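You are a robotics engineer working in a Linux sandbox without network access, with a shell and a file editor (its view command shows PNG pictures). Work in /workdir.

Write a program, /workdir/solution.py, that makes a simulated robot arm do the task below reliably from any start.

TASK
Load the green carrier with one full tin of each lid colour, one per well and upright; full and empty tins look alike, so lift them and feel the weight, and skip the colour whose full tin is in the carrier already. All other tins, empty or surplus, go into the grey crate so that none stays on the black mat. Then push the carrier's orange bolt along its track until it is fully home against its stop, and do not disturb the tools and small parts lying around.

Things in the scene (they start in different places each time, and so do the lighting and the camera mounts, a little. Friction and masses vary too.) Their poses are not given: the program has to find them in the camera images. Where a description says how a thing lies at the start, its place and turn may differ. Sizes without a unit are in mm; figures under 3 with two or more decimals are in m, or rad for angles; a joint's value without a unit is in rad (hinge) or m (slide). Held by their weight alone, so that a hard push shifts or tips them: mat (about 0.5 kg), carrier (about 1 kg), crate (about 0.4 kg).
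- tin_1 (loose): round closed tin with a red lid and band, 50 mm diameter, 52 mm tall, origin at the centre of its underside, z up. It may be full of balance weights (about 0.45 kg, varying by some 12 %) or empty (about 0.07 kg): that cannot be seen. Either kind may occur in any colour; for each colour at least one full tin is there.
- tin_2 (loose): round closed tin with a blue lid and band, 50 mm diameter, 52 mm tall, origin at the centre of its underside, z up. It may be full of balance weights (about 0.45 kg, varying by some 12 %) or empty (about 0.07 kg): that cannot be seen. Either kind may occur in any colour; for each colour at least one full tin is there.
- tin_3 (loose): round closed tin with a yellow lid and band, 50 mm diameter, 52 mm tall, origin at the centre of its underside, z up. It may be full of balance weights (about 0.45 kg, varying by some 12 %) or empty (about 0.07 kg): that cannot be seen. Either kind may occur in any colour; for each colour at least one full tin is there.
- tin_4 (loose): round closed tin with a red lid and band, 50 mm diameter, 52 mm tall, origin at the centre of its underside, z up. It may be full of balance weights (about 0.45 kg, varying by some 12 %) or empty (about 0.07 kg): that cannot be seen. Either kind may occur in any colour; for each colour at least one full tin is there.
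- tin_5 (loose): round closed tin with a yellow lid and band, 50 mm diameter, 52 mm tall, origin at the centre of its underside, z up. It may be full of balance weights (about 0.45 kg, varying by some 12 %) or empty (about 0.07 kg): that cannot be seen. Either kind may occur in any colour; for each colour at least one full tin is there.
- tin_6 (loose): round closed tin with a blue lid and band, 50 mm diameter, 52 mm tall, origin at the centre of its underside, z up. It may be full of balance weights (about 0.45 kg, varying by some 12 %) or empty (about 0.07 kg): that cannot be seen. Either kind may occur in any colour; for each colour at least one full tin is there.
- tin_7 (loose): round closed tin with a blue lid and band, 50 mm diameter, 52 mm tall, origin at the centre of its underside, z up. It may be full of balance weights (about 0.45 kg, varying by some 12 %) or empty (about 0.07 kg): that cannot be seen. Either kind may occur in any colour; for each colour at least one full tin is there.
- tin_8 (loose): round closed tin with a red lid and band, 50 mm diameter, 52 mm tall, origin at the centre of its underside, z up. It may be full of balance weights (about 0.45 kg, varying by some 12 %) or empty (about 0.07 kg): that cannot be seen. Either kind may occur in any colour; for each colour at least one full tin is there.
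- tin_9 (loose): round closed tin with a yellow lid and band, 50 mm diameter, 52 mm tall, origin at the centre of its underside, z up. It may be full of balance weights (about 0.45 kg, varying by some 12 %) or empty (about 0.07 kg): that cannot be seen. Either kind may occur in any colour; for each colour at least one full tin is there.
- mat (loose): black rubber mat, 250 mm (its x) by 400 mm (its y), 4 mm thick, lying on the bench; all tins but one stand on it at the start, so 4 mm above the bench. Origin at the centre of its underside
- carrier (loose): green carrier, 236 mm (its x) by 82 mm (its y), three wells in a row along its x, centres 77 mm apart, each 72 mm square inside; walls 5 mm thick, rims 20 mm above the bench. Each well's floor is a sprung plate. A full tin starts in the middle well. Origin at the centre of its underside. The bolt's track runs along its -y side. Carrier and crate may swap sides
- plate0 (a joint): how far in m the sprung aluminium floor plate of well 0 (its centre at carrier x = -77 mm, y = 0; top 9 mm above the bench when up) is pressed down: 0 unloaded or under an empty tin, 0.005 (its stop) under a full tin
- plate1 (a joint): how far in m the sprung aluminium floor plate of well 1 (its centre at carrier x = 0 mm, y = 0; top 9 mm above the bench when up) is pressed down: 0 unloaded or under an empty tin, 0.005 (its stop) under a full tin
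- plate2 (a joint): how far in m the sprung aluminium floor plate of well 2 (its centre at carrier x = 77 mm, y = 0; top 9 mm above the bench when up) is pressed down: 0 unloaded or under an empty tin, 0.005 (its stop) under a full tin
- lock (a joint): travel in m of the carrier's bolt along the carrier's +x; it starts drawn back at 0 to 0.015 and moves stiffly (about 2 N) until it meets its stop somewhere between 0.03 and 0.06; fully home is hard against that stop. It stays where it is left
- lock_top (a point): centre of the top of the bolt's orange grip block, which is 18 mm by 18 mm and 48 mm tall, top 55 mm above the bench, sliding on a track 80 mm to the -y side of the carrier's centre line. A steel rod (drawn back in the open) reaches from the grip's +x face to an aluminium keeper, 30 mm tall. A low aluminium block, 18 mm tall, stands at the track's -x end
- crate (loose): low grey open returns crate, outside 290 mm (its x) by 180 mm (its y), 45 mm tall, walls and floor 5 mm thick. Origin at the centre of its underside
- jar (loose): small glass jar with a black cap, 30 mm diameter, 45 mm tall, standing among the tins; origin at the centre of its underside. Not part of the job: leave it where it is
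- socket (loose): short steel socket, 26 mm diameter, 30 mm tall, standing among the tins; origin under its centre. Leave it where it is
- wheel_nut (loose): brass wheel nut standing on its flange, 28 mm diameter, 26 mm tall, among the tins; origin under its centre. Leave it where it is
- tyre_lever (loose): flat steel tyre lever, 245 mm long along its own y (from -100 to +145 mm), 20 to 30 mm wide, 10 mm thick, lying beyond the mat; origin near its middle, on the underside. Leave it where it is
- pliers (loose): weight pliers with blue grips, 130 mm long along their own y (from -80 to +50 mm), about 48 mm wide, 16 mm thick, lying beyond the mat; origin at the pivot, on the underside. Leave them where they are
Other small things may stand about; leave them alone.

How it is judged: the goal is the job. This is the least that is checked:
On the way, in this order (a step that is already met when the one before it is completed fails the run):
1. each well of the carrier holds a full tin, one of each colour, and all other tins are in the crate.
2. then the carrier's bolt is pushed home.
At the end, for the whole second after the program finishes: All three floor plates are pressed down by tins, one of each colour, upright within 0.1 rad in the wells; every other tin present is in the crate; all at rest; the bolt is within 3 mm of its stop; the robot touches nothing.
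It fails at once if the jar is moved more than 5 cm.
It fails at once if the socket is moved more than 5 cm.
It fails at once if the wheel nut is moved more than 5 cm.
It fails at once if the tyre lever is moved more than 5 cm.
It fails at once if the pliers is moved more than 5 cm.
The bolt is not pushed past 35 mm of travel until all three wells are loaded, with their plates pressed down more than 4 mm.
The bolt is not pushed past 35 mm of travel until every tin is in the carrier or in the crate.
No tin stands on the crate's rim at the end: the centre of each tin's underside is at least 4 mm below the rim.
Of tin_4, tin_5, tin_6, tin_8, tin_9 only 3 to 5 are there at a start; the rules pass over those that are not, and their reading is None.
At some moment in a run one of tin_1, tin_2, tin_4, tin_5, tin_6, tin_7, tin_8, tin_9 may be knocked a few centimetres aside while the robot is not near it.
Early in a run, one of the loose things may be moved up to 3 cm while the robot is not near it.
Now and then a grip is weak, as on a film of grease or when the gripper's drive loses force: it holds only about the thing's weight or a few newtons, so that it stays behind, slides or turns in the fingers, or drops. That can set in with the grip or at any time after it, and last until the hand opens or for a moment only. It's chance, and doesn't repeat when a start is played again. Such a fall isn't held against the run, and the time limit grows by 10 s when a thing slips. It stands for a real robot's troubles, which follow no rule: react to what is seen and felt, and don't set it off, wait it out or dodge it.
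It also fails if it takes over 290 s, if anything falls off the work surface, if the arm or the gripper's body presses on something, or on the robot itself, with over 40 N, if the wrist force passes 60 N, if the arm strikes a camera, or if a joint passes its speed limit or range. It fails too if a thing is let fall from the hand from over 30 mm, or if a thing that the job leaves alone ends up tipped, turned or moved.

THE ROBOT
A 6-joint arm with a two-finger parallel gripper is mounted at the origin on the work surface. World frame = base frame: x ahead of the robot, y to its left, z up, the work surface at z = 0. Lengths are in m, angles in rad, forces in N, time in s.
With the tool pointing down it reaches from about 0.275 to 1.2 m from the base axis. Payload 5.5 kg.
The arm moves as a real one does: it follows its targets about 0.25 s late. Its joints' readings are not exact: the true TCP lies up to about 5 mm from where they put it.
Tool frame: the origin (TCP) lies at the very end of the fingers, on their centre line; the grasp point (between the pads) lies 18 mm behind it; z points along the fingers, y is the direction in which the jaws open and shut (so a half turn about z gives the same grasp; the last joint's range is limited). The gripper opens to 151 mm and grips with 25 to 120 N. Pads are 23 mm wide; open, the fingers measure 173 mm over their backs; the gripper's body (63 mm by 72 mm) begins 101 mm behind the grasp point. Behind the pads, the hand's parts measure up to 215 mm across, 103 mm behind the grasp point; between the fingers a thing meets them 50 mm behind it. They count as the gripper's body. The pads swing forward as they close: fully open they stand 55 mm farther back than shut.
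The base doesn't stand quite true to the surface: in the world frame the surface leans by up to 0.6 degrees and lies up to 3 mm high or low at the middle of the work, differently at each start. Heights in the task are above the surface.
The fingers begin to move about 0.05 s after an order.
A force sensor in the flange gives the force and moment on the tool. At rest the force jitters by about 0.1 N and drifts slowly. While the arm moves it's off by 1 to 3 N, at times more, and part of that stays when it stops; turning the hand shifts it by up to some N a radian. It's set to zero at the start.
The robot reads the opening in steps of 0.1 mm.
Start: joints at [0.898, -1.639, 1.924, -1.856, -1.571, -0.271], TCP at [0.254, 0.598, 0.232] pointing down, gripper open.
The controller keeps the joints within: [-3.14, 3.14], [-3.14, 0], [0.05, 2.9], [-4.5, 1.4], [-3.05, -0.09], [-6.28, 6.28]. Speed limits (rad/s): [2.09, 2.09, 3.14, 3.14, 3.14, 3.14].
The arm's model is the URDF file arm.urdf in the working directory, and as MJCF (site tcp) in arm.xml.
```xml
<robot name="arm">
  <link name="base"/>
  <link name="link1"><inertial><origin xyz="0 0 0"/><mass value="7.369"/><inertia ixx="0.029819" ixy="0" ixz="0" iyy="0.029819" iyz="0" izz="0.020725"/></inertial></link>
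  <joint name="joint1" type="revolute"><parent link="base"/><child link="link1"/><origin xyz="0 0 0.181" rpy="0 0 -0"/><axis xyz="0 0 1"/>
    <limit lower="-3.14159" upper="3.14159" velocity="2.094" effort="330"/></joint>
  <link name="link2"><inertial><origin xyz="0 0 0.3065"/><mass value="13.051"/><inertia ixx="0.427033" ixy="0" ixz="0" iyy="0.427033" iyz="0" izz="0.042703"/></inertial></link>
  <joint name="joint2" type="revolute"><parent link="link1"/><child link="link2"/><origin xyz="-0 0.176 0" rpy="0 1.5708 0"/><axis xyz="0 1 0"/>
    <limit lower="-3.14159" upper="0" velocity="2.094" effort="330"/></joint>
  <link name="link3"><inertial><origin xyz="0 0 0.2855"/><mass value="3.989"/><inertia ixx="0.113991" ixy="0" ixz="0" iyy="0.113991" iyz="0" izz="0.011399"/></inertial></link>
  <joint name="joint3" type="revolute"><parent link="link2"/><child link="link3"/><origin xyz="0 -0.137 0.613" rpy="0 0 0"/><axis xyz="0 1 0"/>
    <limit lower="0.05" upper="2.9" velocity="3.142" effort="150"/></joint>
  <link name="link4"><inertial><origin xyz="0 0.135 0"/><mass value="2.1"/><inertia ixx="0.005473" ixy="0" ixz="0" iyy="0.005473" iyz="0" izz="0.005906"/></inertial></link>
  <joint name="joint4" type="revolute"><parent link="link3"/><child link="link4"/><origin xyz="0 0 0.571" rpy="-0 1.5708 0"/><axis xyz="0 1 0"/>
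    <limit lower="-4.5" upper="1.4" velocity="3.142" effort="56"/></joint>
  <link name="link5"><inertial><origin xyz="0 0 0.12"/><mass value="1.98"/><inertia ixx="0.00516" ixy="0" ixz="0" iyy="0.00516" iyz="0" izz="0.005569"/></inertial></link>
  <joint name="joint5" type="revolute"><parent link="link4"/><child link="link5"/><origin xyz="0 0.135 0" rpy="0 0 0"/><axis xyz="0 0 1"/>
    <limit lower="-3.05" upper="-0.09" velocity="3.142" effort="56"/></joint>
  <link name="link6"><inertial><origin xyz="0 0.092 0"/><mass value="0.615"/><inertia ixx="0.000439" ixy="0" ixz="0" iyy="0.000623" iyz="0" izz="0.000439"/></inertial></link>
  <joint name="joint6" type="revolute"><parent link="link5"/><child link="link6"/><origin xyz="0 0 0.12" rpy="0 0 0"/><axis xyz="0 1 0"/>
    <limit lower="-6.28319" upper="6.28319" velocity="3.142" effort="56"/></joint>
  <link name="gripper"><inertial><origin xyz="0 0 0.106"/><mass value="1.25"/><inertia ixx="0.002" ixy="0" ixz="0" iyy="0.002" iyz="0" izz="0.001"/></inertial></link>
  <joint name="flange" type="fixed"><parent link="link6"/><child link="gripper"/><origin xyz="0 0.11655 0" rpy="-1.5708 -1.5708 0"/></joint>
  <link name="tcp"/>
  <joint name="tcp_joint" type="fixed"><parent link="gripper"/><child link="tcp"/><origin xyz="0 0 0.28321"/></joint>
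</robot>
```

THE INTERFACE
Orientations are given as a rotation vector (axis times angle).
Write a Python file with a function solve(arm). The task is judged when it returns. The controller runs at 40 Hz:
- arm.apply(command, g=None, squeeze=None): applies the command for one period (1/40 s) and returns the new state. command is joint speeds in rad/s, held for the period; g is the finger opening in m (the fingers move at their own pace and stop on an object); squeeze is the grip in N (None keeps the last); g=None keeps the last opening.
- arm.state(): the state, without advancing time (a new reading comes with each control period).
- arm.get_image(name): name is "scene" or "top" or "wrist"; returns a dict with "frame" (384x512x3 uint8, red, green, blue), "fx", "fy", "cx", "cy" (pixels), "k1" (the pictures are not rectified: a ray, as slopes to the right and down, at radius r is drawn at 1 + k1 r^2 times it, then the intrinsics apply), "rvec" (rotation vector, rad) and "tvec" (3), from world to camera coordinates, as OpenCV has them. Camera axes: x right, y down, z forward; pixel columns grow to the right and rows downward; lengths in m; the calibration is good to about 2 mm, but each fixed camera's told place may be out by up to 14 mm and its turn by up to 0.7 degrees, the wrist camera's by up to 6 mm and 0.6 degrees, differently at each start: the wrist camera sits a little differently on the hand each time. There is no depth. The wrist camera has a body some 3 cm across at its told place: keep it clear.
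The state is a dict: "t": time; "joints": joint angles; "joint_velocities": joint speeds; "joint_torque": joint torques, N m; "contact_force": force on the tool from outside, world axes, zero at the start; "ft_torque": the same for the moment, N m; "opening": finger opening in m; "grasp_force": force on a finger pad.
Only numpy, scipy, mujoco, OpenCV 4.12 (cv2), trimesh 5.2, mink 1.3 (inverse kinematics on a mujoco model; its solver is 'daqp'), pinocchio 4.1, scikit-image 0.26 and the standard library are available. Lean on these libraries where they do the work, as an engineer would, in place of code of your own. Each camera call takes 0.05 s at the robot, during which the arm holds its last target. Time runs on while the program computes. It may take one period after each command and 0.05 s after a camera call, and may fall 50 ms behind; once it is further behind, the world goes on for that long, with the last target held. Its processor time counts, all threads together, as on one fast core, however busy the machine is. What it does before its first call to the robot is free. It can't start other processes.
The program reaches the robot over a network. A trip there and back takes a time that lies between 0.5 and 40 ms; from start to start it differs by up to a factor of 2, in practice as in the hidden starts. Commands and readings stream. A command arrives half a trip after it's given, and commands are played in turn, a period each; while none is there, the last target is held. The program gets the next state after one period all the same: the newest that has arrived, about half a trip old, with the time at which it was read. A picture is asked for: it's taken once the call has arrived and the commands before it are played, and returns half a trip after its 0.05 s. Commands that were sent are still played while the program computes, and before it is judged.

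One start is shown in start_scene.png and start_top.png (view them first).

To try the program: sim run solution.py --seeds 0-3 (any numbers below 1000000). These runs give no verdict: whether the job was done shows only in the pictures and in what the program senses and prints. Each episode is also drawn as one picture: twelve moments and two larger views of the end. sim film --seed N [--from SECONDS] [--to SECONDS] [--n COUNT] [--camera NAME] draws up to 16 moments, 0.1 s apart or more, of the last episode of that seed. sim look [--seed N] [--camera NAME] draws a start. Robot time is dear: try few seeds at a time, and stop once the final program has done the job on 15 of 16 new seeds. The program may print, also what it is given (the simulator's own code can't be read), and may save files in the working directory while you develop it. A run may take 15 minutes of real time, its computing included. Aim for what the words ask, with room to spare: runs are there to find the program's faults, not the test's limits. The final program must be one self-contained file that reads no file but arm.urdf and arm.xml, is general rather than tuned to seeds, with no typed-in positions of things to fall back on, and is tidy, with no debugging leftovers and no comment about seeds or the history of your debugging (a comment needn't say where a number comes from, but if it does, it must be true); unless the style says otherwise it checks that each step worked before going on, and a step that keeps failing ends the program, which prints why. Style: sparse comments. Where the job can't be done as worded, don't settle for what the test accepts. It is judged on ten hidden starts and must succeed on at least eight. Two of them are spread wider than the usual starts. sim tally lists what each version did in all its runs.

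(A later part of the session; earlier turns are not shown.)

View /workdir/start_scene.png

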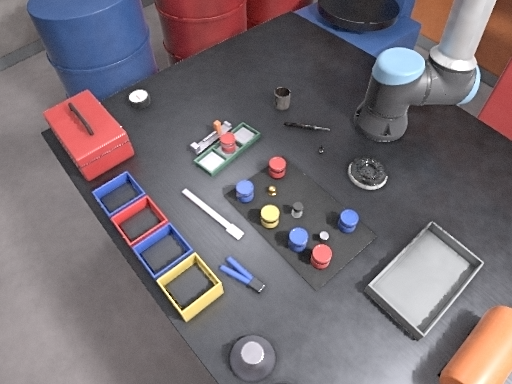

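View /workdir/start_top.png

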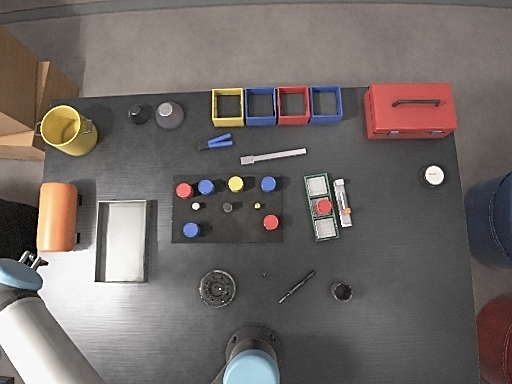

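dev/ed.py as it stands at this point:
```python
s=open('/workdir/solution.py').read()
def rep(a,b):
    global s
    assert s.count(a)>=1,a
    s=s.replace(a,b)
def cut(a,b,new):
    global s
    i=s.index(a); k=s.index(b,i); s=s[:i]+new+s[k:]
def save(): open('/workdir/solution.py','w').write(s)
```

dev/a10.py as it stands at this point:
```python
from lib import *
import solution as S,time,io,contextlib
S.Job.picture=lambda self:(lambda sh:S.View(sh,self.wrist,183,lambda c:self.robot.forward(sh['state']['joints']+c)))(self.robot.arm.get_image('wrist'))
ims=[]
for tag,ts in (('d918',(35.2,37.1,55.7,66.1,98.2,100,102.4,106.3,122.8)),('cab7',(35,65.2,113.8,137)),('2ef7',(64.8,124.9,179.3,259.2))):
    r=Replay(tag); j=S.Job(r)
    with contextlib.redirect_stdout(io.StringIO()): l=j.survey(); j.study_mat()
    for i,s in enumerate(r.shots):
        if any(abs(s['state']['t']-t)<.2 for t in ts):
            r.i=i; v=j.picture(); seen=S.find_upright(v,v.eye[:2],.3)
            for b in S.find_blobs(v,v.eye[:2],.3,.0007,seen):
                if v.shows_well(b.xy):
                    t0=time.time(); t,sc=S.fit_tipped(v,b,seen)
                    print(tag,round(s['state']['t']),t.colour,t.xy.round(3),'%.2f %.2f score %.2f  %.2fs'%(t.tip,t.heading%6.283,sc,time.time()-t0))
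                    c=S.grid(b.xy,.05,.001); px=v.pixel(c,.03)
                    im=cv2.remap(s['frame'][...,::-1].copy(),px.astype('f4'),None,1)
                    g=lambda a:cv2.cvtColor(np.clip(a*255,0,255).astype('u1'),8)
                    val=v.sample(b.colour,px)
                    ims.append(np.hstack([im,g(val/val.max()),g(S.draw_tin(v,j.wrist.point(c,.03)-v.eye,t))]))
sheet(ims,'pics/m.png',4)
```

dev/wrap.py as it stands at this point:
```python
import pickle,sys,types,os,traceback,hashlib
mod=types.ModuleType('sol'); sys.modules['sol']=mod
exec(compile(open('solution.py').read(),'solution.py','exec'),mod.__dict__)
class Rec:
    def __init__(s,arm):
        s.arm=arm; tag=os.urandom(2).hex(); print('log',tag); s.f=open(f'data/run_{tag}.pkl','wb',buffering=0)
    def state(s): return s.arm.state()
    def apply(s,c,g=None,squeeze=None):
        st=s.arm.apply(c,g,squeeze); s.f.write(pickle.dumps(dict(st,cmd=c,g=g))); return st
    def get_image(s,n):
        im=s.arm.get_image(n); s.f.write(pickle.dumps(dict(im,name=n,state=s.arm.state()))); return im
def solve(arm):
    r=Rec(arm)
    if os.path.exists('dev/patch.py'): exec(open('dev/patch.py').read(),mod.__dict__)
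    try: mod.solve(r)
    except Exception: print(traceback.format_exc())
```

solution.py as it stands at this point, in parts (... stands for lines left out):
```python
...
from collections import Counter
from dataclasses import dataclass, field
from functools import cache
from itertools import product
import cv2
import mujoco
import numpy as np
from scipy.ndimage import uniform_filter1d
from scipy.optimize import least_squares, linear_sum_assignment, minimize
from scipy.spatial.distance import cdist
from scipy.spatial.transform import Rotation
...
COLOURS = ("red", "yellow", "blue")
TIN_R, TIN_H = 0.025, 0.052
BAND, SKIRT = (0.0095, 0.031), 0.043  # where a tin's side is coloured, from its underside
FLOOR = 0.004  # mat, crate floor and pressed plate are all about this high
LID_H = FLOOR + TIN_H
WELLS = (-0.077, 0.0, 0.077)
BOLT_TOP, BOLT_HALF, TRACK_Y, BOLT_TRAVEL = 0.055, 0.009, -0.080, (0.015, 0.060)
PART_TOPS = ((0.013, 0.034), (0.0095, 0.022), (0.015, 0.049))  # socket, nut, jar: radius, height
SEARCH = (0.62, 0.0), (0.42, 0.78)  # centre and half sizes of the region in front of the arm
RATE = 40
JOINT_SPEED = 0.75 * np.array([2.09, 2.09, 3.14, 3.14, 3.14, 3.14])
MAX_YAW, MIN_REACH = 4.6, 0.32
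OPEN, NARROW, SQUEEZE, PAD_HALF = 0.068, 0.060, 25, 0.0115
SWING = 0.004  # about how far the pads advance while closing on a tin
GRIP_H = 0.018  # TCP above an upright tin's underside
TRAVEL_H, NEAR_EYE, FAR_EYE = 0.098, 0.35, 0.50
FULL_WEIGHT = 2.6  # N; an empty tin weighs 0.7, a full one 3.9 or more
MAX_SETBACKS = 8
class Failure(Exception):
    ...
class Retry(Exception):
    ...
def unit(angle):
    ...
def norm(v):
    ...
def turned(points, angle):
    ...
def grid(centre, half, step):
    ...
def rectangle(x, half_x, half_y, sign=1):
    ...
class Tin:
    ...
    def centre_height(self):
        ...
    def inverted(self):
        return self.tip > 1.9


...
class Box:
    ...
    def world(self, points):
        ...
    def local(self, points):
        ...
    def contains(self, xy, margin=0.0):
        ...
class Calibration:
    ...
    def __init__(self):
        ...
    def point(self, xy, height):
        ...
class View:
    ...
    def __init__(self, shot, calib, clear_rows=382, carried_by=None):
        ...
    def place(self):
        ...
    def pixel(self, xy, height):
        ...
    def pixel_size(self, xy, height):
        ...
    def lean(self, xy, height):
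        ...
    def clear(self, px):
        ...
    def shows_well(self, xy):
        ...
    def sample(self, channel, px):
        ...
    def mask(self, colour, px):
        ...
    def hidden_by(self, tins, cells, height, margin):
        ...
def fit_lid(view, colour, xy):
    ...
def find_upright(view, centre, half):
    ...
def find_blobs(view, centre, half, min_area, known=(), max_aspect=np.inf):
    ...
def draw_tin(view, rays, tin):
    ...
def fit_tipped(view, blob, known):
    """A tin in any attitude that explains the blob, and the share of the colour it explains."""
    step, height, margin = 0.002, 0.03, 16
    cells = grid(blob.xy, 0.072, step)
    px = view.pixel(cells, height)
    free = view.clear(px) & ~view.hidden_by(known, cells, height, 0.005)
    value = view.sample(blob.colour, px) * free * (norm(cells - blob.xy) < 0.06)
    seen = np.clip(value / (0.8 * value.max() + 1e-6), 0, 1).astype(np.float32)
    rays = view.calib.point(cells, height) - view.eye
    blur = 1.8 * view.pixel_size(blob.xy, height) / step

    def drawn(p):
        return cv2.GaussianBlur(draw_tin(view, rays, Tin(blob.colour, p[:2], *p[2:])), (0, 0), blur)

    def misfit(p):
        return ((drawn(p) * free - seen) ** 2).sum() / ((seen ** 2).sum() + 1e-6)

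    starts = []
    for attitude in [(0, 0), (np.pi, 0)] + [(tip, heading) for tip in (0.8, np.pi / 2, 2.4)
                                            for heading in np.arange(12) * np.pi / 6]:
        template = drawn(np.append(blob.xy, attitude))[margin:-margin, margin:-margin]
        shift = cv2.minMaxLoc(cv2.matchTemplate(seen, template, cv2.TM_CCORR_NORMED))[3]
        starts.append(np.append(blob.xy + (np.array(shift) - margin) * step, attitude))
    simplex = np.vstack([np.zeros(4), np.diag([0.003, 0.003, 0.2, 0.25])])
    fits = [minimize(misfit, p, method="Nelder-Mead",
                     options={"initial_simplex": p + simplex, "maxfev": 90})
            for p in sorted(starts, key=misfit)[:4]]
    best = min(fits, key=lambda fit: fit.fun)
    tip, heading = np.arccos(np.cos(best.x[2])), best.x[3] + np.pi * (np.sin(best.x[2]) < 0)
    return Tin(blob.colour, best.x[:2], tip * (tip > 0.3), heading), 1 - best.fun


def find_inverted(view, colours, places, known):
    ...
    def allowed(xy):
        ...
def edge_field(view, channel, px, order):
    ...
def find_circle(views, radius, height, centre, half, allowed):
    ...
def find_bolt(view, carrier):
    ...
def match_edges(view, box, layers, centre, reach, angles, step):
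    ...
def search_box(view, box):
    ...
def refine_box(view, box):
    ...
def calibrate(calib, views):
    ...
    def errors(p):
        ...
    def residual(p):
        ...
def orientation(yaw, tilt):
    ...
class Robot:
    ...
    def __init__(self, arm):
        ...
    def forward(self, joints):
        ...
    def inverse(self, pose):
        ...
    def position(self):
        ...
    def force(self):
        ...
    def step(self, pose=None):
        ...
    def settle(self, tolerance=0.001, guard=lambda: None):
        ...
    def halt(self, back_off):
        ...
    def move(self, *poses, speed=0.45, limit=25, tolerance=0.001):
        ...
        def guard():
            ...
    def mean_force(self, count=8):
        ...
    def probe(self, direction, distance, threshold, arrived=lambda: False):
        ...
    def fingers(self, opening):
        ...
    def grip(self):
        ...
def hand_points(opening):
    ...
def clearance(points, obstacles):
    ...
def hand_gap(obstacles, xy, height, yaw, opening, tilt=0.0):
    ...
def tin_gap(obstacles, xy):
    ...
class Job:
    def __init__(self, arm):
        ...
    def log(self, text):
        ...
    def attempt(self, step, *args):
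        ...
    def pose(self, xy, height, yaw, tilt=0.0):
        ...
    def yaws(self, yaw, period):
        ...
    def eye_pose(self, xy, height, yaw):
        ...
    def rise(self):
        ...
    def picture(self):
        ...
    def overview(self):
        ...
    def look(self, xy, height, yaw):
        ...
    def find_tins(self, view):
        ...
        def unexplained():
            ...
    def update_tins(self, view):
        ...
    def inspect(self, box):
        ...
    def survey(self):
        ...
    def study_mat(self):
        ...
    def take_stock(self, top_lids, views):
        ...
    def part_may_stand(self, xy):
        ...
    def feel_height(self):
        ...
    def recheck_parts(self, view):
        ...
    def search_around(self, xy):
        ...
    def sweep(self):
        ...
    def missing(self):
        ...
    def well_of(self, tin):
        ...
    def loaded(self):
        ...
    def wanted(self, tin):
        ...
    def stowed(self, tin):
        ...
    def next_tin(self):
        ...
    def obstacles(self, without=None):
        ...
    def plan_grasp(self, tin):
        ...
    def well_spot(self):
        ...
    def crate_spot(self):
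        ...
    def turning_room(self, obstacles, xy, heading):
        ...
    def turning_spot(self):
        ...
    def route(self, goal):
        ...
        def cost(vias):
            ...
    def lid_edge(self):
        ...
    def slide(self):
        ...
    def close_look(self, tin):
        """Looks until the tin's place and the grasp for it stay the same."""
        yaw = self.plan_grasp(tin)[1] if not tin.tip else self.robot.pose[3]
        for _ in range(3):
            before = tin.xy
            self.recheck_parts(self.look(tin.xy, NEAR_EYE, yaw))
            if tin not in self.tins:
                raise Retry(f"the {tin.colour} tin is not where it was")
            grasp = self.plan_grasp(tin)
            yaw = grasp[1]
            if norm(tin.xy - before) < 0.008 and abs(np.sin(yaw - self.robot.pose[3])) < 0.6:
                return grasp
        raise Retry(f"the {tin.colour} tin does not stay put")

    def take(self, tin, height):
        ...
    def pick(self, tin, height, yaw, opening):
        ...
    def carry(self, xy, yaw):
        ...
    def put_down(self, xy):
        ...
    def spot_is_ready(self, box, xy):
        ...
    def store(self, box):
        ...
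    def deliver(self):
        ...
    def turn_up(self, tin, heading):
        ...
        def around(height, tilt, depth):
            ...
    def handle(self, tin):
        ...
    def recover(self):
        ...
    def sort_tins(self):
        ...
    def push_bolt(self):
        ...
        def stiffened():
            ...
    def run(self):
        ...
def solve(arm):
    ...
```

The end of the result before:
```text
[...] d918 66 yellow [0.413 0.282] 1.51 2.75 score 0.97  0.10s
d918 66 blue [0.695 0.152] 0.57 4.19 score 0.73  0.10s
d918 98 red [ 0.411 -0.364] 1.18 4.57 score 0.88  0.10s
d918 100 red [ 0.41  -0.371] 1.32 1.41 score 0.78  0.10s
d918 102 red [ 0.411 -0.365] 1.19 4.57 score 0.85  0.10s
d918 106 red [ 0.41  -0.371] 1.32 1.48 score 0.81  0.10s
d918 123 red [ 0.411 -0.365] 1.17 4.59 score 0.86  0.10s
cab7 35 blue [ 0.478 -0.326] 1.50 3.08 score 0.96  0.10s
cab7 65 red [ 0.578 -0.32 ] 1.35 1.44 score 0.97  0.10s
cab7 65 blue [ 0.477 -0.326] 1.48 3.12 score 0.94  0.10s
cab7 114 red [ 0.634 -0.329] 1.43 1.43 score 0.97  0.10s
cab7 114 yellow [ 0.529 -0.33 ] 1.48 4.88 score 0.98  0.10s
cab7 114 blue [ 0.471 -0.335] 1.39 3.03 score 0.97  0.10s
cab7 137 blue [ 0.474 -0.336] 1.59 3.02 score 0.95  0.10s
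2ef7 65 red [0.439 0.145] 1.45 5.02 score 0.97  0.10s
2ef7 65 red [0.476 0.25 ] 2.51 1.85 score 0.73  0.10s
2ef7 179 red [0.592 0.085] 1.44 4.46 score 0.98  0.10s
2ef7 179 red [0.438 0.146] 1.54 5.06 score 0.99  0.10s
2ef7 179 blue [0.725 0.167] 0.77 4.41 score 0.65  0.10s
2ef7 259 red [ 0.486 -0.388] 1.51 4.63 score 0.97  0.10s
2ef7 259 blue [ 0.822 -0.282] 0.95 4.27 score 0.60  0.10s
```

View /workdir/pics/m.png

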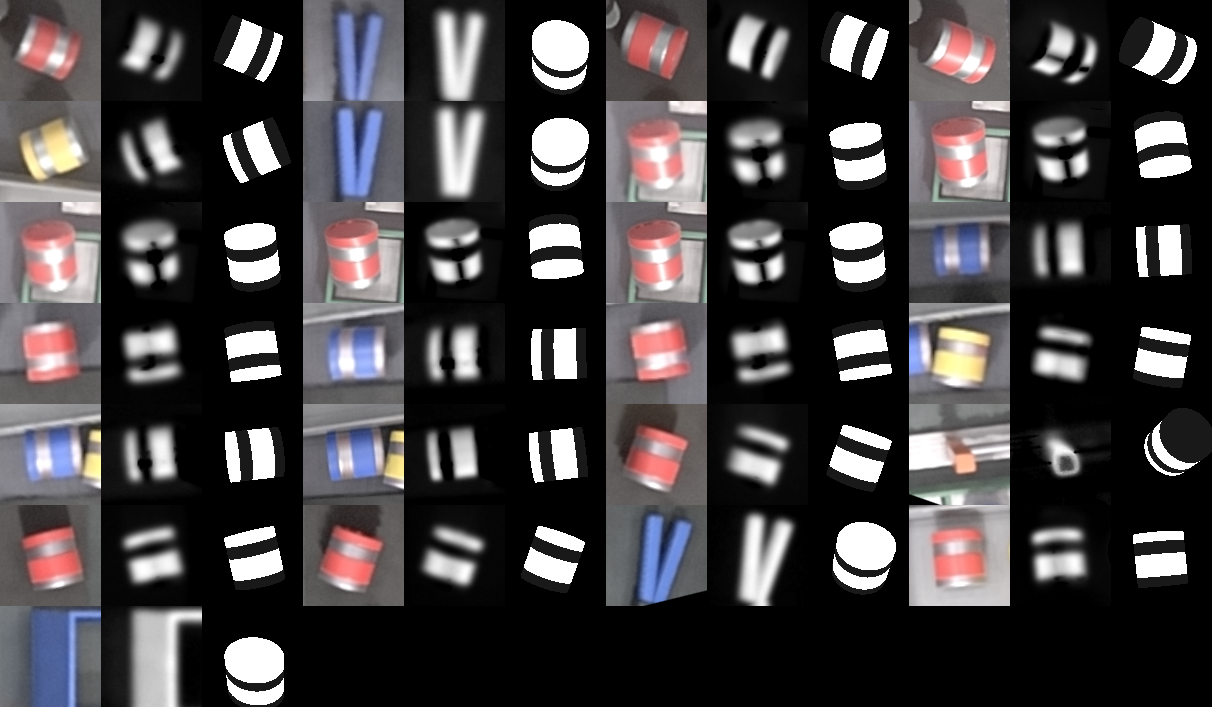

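```bash
cd /workdir; python - <<'E'
import sys;sys.path.insert(0,'dev')
from ed import *
rep("seen = np.clip(value / (0.8 * value.max() + 1e-6), 0, 1).astype(np.float32)","""seen = np.clip(value / (0.7 * value.max() + 1e-6), 0, 1).astype(np.float32)
    trust = np.clip((215 - view.sample("grey", px)) / 50, 0.2, 1)  # highlights wash colour out""")
rep("        return ((drawn(p) * free - seen) ** 2).sum() / ((seen ** 2).sum() + 1e-6)","""        excess = drawn(p) * free - seen
        return (np.where(excess > 0, trust, 1) * excess ** 2).sum() / ((seen ** 2).sum() + 1e-6)""")
rep('"maxfev": 90','"maxfev": 110')
rep("key=misfit)[:4]","key=misfit)[:6]")
save()
E
python dev/a10.py
```

```text
d918 35 red [0.578 0.031] 1.45 0.41 score 0.96  0.16s
d918 35 blue [0.695 0.133] 0.96 4.45 score 0.72  0.16s
d918 37 red [0.577 0.029] 1.55 0.39 score 0.97  0.16s
d918 56 red [0.576 0.029] 1.51 0.41 score 0.95  0.16s
d918 66 yellow [0.412 0.282] 1.45 2.74 score 0.96  0.17s
d918 66 blue [0.695 0.152] 0.59 4.17 score 0.74  0.17s
d918 98 red [ 0.411 -0.365] 1.13 4.58 score 0.97  0.17s
d918 100 red [ 0.411 -0.365] 1.16 4.57 score 0.93  0.16s
d918 102 red [ 0.411 -0.365] 1.15 4.58 score 0.96  0.16s
d918 106 red [ 0.411 -0.365] 1.15 4.59 score 0.95  0.16s
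d918 123 red [ 0.411 -0.365] 1.15 4.58 score 0.95  0.16s
cab7 35 blue [ 0.476 -0.325] 1.37 3.07 score 0.97  0.16s
cab7 65 red [ 0.578 -0.32 ] 1.31 1.45 score 0.97  0.16s
cab7 65 blue [ 0.479 -0.327] 1.56 3.11 score 0.93  0.16s
cab7 114 red [ 0.633 -0.329] 1.38 1.43 score 0.97  0.17s
cab7 114 yellow [ 0.529 -0.331] 1.45 4.88 score 0.98  0.17s
cab7 114 blue [ 0.471 -0.335] 1.38 3.04 score 0.96  0.17s
cab7 137 blue [ 0.475 -0.336] 1.61 3.02 score 0.96  0.16s
2ef7 65 red [0.439 0.145] 1.43 5.02 score 0.97  0.16s
2ef7 65 red [0.469 0.244] 2.25 1.66 score 0.79  0.16s
2ef7 179 red [0.592 0.085] 1.43 4.46 score 0.98  0.16s
2ef7 179 red [0.438 0.146] 1.51 5.06 score 0.98  0.16s
2ef7 179 blue [0.724 0.163] 0.75 4.33 score 0.68  0.16s
2ef7 259 red [ 0.486 -0.388] 1.53 4.63 score 0.95  0.16s
2ef7 259 blue [ 0.821 -0.301] 0.74 2.28 score 0.60  0.16s
```

```bash
cd /workdir; python - <<'E'
import sys;sys.path.insert(0,'dev')
from ed import *
rep("return self.tip > 1.9","return self.tip > 1.8")
rep('''            self.recheck_parts(self.look(tin.xy, NEAR_EYE, yaw))''','''            aside = (-0.05, 0, 0.05)[tin.tries % 3] * unit(yaw + np.pi / 2)  # in case of glare
            self.recheck_parts(self.look(tin.xy + aside, NEAR_EYE, yaw))''')
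save()
E
cat > dev/patch.py <<'E'
_step=Robot.step; _carry=Job.carry; _f=Job.feel_height
ST=dict(n=0,at=None,k=0,drop=False)
def step(self,pose=None):
    if ST['at'] is not None and self.holding and self.state['t']>ST['at']:
        ST['k']+=1; self.opening=.058 if ST['k']<10 else 0.0
        if ST['k']==1: print('DROP at',self.state['t'],self.position.round(3))
        if ST['k']>=10: ST.update(at=None,k=0)
    _step(self,pose)
def carry(self,xy,yaw):
    ST['n']+=1
    d={1:.75,4:1.7}.get(ST['n'])
    if d and ST['drop']: ST['at']=self.robot.state['t']+d
    _carry(self,xy,yaw)
def feel_height(self):
    _f(self)
    ST['drop']=self.carrier.pose[1]<0
    if ST['drop']: return
    H=lambda t:np.arctan2(t.xy[1],t.xy[0])+np.pi/2+np.array([0,.3,-.3,.6,-.6])
    room=lambda t,h:self.turning_room(self.obstacles(t),t.xy,h)
    t=max([t for t in self.tins if not t.seated],key=lambda t:max(room(t,h) for h in H(t)))
    for k in range(2):
        self.close_look(t); h=max(H(t),key=lambda h:room(t,h)) if k==0 else t.heading+np.pi
        t.tip=np.pi/2; self.turn_up(t,h); print('now',t)
Robot.step=step; Job.carry=carry; Job.feel_height=feel_height
E
sim run dev/wrap.py --seeds 6,9 | cut -c1-220 | grep -v "DBG yaw\|DBG crate\|DBG top\|calib"
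```

```text
seed 6: ran (252.54 s, 5.95 s of it while the program computed)
  peaks (forces smoothed over 0.04 s; joint_speed as a share of its limit): {'wrist_N': 17.25, 'joint_speed': 0.73}
  printed:
    log 37b5
      16.0 s  DBG carrier [ 0.5138  0.2603 -0.0349] 0.56
      16.0 s  tins: {'red': 3, 'yellow': 2, 'blue': 2}; red is loaded already
      16.0 s  DBG part [0.535 0.019] 0.91
      16.0 s  DBG part [ 0.527 -0.205] 0.75
      16.0 s  DBG part [ 0.535 -0.098] 0.55
      23.2 s  DBG touch -0.0026
      39.4 s  DBG contact -0.0014 slide 0.0120
      43.6 s  DBG tipped red [ 0.452 -0.208] 1.39 4.59 0.97
      43.6 s  red tin turned
    now Tin(colour='red', xy=array([ 0.45189944, -0.20831389]), tip=np.float64(1.394719534594604), heading=np.float64(4.591351646063426), weight=None, seated=False, tries=0)
      44.9 s  DBG tipped red [ 0.452 -0.207] 1.53 4.61 0.96
      47.1 s  DBG tipped red [ 0.452 -0.206] 1.55 4.61 0.98
      61.1 s  DBG contact 0.0006 slide 0.0120
    DBG inverted [ 0.4514972  -0.20836732] 0.9281151341226305 True
      65.3 s  red tin turned
    now Tin(colour='red', xy=array([ 0.4514972 , -0.20836732]), tip=3.141592653589793, heading=0.0, weight=None, seated=False, tries=0)
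    DBG inverted [ 0.45097378 -0.20828233] 0.9167219411892803 True
      72.9 s  blue tin weighs 1.5 N DBG slide 0.0000
      75.7 s  DBG hover crate 0.71 shift 0.0000 strays 0
      81.1 s  DBG contact 0.0005 slide 0.0050
      84.5 s  blue tin is in the crate DBG [0.0006 0.0004]
    DBG inverted [ 0.45063469 -0.20751298] 0.8935178901978164 True
      92.6 s  red tin weighs 5.4 N DBG slide 0.0000
      94.9 s  DBG hover crate 0.75 shift 0.0000 strays 0
     100.0 s  DBG contact -0.0001 slide 0.0020
     103.3 s  red tin is in the crate DBG [0.0001 0.0015]
     111.6 s  yellow tin weighs 5.4 N DBG slide 0.0010
     114.3 s  DBG hover carrier 0.52 shift 0.0054 strays 0
    DBG inverted [0.52500706 0.27649487] 0.614984142546953 False
     116.5 s  DBG carrier [ 0.5148  0.2663 -0.0349] 0.51
     119.1 s  DBG hover carrier 0.52 shift 0.0010 strays 0
     123.5 s  DBG contact -0.0030 slide 0.0030
     126.7 s  DBG carrier [ 0.5148  0.2663 -0.0349] 0.51
     126.7 s  yellow tin is in the carrier DBG [0.0002 0.0006]
     137.8 s  red tin weighs 5.3 N DBG slide 0.0000
     139.3 s  DBG hover carrier 0.55 shift 0.0010 strays 0
     143.3 s  DBG contact -0.0014 slide 0.0010
     146.6 s  DBG carrier [ 0.5148  0.2663 -0.0349] 0.53
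     146.6 s  red tin is in the carrier DBG [-0.0001  0.0001]
     154.6 s  yellow tin weighs 0.6 N DBG slide 0.0000
     157.7 s  DBG hover crate 0.73 shift 0.0000 strays 0
     162.8 s  DBG contact -0.0003 slide 0.0030
     165.7 s  yellow tin is in the crate DBG [-0.0003  0.0001]
     174.2 s  blue tin weighs 5.6 N DBG slide 0.0010
     176.6 s  DBG hover carrier 0.55 shift 0.0010 strays 0
     180.7 s  DBG contact -0.0024 slide 0.0010
     184.0 s  DBG carrier [ 0.5148  0.2663 -0.0349] 0.52
     184.0 s  blue tin is in the carrier DBG [-0.     -0.0002]
    DBG inverted [ 0.45117899 -0.20698436] 0.9184661213371225 True
    DBG inverted [ 0.45089342 -0.20695059] 0.9123650197628168 True
     201.7 s  DBG contact -0.0004 slide 0.0120
     205.9 s  DBG tipped red [ 0.45  -0.207] 1.43 1.14 0.98
     205.9 s  red tin turned
     207.2 s  DBG tipped red [ 0.45  -0.208] 1.45 1.14 0.98
     209.4 s  DBG tipped red [ 0.449 -0.209] 1.55 1.16 0.99
     219.6 s  red tin weighs 1.2 N DBG slide 0.0000
     221.4 s  DBG hover crate 0.81 shift 0.0000 strays 0
     227.8 s  DBG contact -0.0009 slide 0.0120
     231.2 s  DBG tipped red [ 0.378 -0.399] 1.55 -0.05 0.99
     231.2 s  red tin is in the crate DBG [-0.0006  0.001 ]
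     236.1 s  DBG carrier [ 0.5148  0.2653 -0.0349] 0.52
     246.9 s  DBG push [0.53 1.01 1.01] 1.01 [1.01 1.01 1.01 1.01 2.01 1.84 1.81 1.77 1.78 1.79 1.79 1.79 1.78 1.78
     1.78 1.78] False
     251.0 s  DBG carrier [ 0.5158  0.2653 -0.0175] 0.52
     251.0 s  bolt pushed 38 mm, carrier gave 1.5 mm
     251.0 s  done
seed 9: ran (223.32 s, 5.94 s of it while the program computed)
  peaks (forces smoothed over 0.04 s; joint_speed as a share of its limit): {'wrist_N': 15.53, 'joint_speed': 0.75}
  printed:
    log 7deb
      16.0 s  DBG carrier [ 0.5024 -0.342   0.0785] 0.56
      16.0 s  tins: {'red': 3, 'yellow': 2, 'blue': 2}; blue is loaded already
      16.0 s  DBG part [0.531 0.106] 0.92
      16.0 s  DBG part [ 0.517 -0.121] 0.78
      16.0 s  DBG part [ 0.526 -0.011] 0.40
      23.3 s  DBG touch -0.0011
      31.6 s  red tin weighs 5.2 N DBG slide 0.0010
    DROP at 32.3583 [0.425 0.104 0.096]
      32.8 s  the tin slipped out of the fingers
      35.2 s  DBG tipped red [0.291 0.081] 1.46 2.82 0.97
    DBG inverted [ 0.41385326 -0.03146711] 0.25452844276708547 True
      43.4 s  yellow tin weighs 5.2 N DBG slide 0.0020
      46.8 s  DBG hover carrier 0.57 shift 0.0017 strays 0
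      50.7 s  DBG contact -0.0012 slide 0.0010
      54.0 s  DBG carrier [ 0.5024 -0.343   0.0785] 0.56
      54.0 s  yellow tin is in the carrier DBG [0.0008 0.001 ]
      62.2 s  yellow tin weighs 1.0 N DBG slide 0.0000
      65.0 s  DBG hover crate 0.78 shift 0.0000 strays 0
      71.3 s  DBG contact -0.0102 slide 0.0010
      74.1 s  yellow tin is in the crate DBG [-0.0001  0.0006]
      85.8 s  red tin weighs 1.4 N DBG slide 0.0010
    DROP at 87.475 [0.385 0.18  0.096]
      87.9 s  the tin slipped out of the fingers
    DBG inverted [ 0.58141588 -0.17081457] 0.47791719717219905 False
      98.5 s  blue tin weighs 1.2 N DBG slide 0.0000
     101.9 s  DBG hover crate 0.73 shift 0.0000 strays 0
     107.3 s  DBG contact -0.0009 slide 0.0030
     110.1 s  blue tin is in the crate DBG [0.0007 0.0006]
    DBG inverted [ 0.55742921 -0.22916576] 0.22993889561430297 True
     118.8 s  red tin weighs 5.1 N DBG slide 0.0000
     121.0 s  DBG hover carrier 0.59 shift 0.0000 strays 0
     125.0 s  DBG contact -0.0010 slide 0.0010
     128.3 s  DBG carrier [ 0.5024 -0.342   0.0785] 0.56
     128.3 s  red tin is in the carrier DBG [0.0008 0.0008]
     130.7 s  DBG tipped red [0.292 0.081] 1.57 2.84 0.96
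     137.9 s  the hand met something on its way
    DBG inverted [ 0.49105    -0.05437732] 0.2487920905503284 True
     143.2 s  DBG tipped red [ 0.477 -0.423] 1.59 3.14 0.78
    DBG inverted [ 0.49013912 -0.05383052] 0.2462305557070877 True
     146.3 s  DBG tipped red [0.292 0.08 ] 1.58 2.83 0.97
     156.6 s  red tin weighs 5.3 N DBG slide 0.0000
     159.3 s  DBG hover crate 0.78 shift 0.0000 strays 0
     165.4 s  DBG contact 0.0015 slide 0.0120
     168.2 s  DBG tipped red [0.477 0.456] 1.35 1.69 0.95
     168.2 s  red tin is in the crate DBG [0.0015 0.0043]
     170.0 s  DBG sweep Tin(colour='red', xy=array([0.31890164, 0.26355738]), tip=0.0, heading=0.0, weight=None, seated=False, tries=0)
     172.4 s  DBG tipped red [0.324 0.266] 1.45 2.95 0.98
    DBG inverted [0.36114227 0.39513368] 0.33449425760079216 True
     172.4 s  DBG sweep Tin(colour='red', xy=array([0.39274436, 0.64504511]), tip=0.0, heading=0.0, weight=None, seated=False, tries=0)
     178.0 s  DBG carrier [ 0.5024 -0.343   0.0785] 0.53
     180.7 s  DBG tipped red [0.326 0.265] 1.53 2.95 0.98
     190.9 s  red tin weighs 0.9 N DBG slide 0.0000
     193.5 s  DBG hover crate 0.71 shift 0.0017 strays 0
     199.6 s  DBG contact 0.0015 slide 0.0120
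     202.4 s  DBG tipped red [0.564 0.39 ] 1.31 0.16 0.93
     202.4 s  DBG tipped red [0.477 0.456] 1.35 1.71 0.95
     202.4 s  red tin is in the crate DBG [0.0032 0.0045]
     207.7 s  DBG carrier [ 0.5024 -0.343   0.0785] 0.53
     218.3 s  DBG push [1.   1.01 1.01] 1.01 [1.01 1.01 1.01 1.01 1.72 1.66 1.65 1.67 1.67 1.68 1.68 1.69 1.69 1.69
     1.69 1.69] False
     221.8 s  DBG carrier [ 0.5044 -0.342   0.096 ] 0.56
     221.8 s  bolt pushed 36 mm, carrier gave 1.8 mm
     221.8 s  done
seed 6 drawn, picture: /workdir/pics/film_15_6.png
seed 9 drawn, picture: /workdir/pics/film_15_9.png
2 run
```

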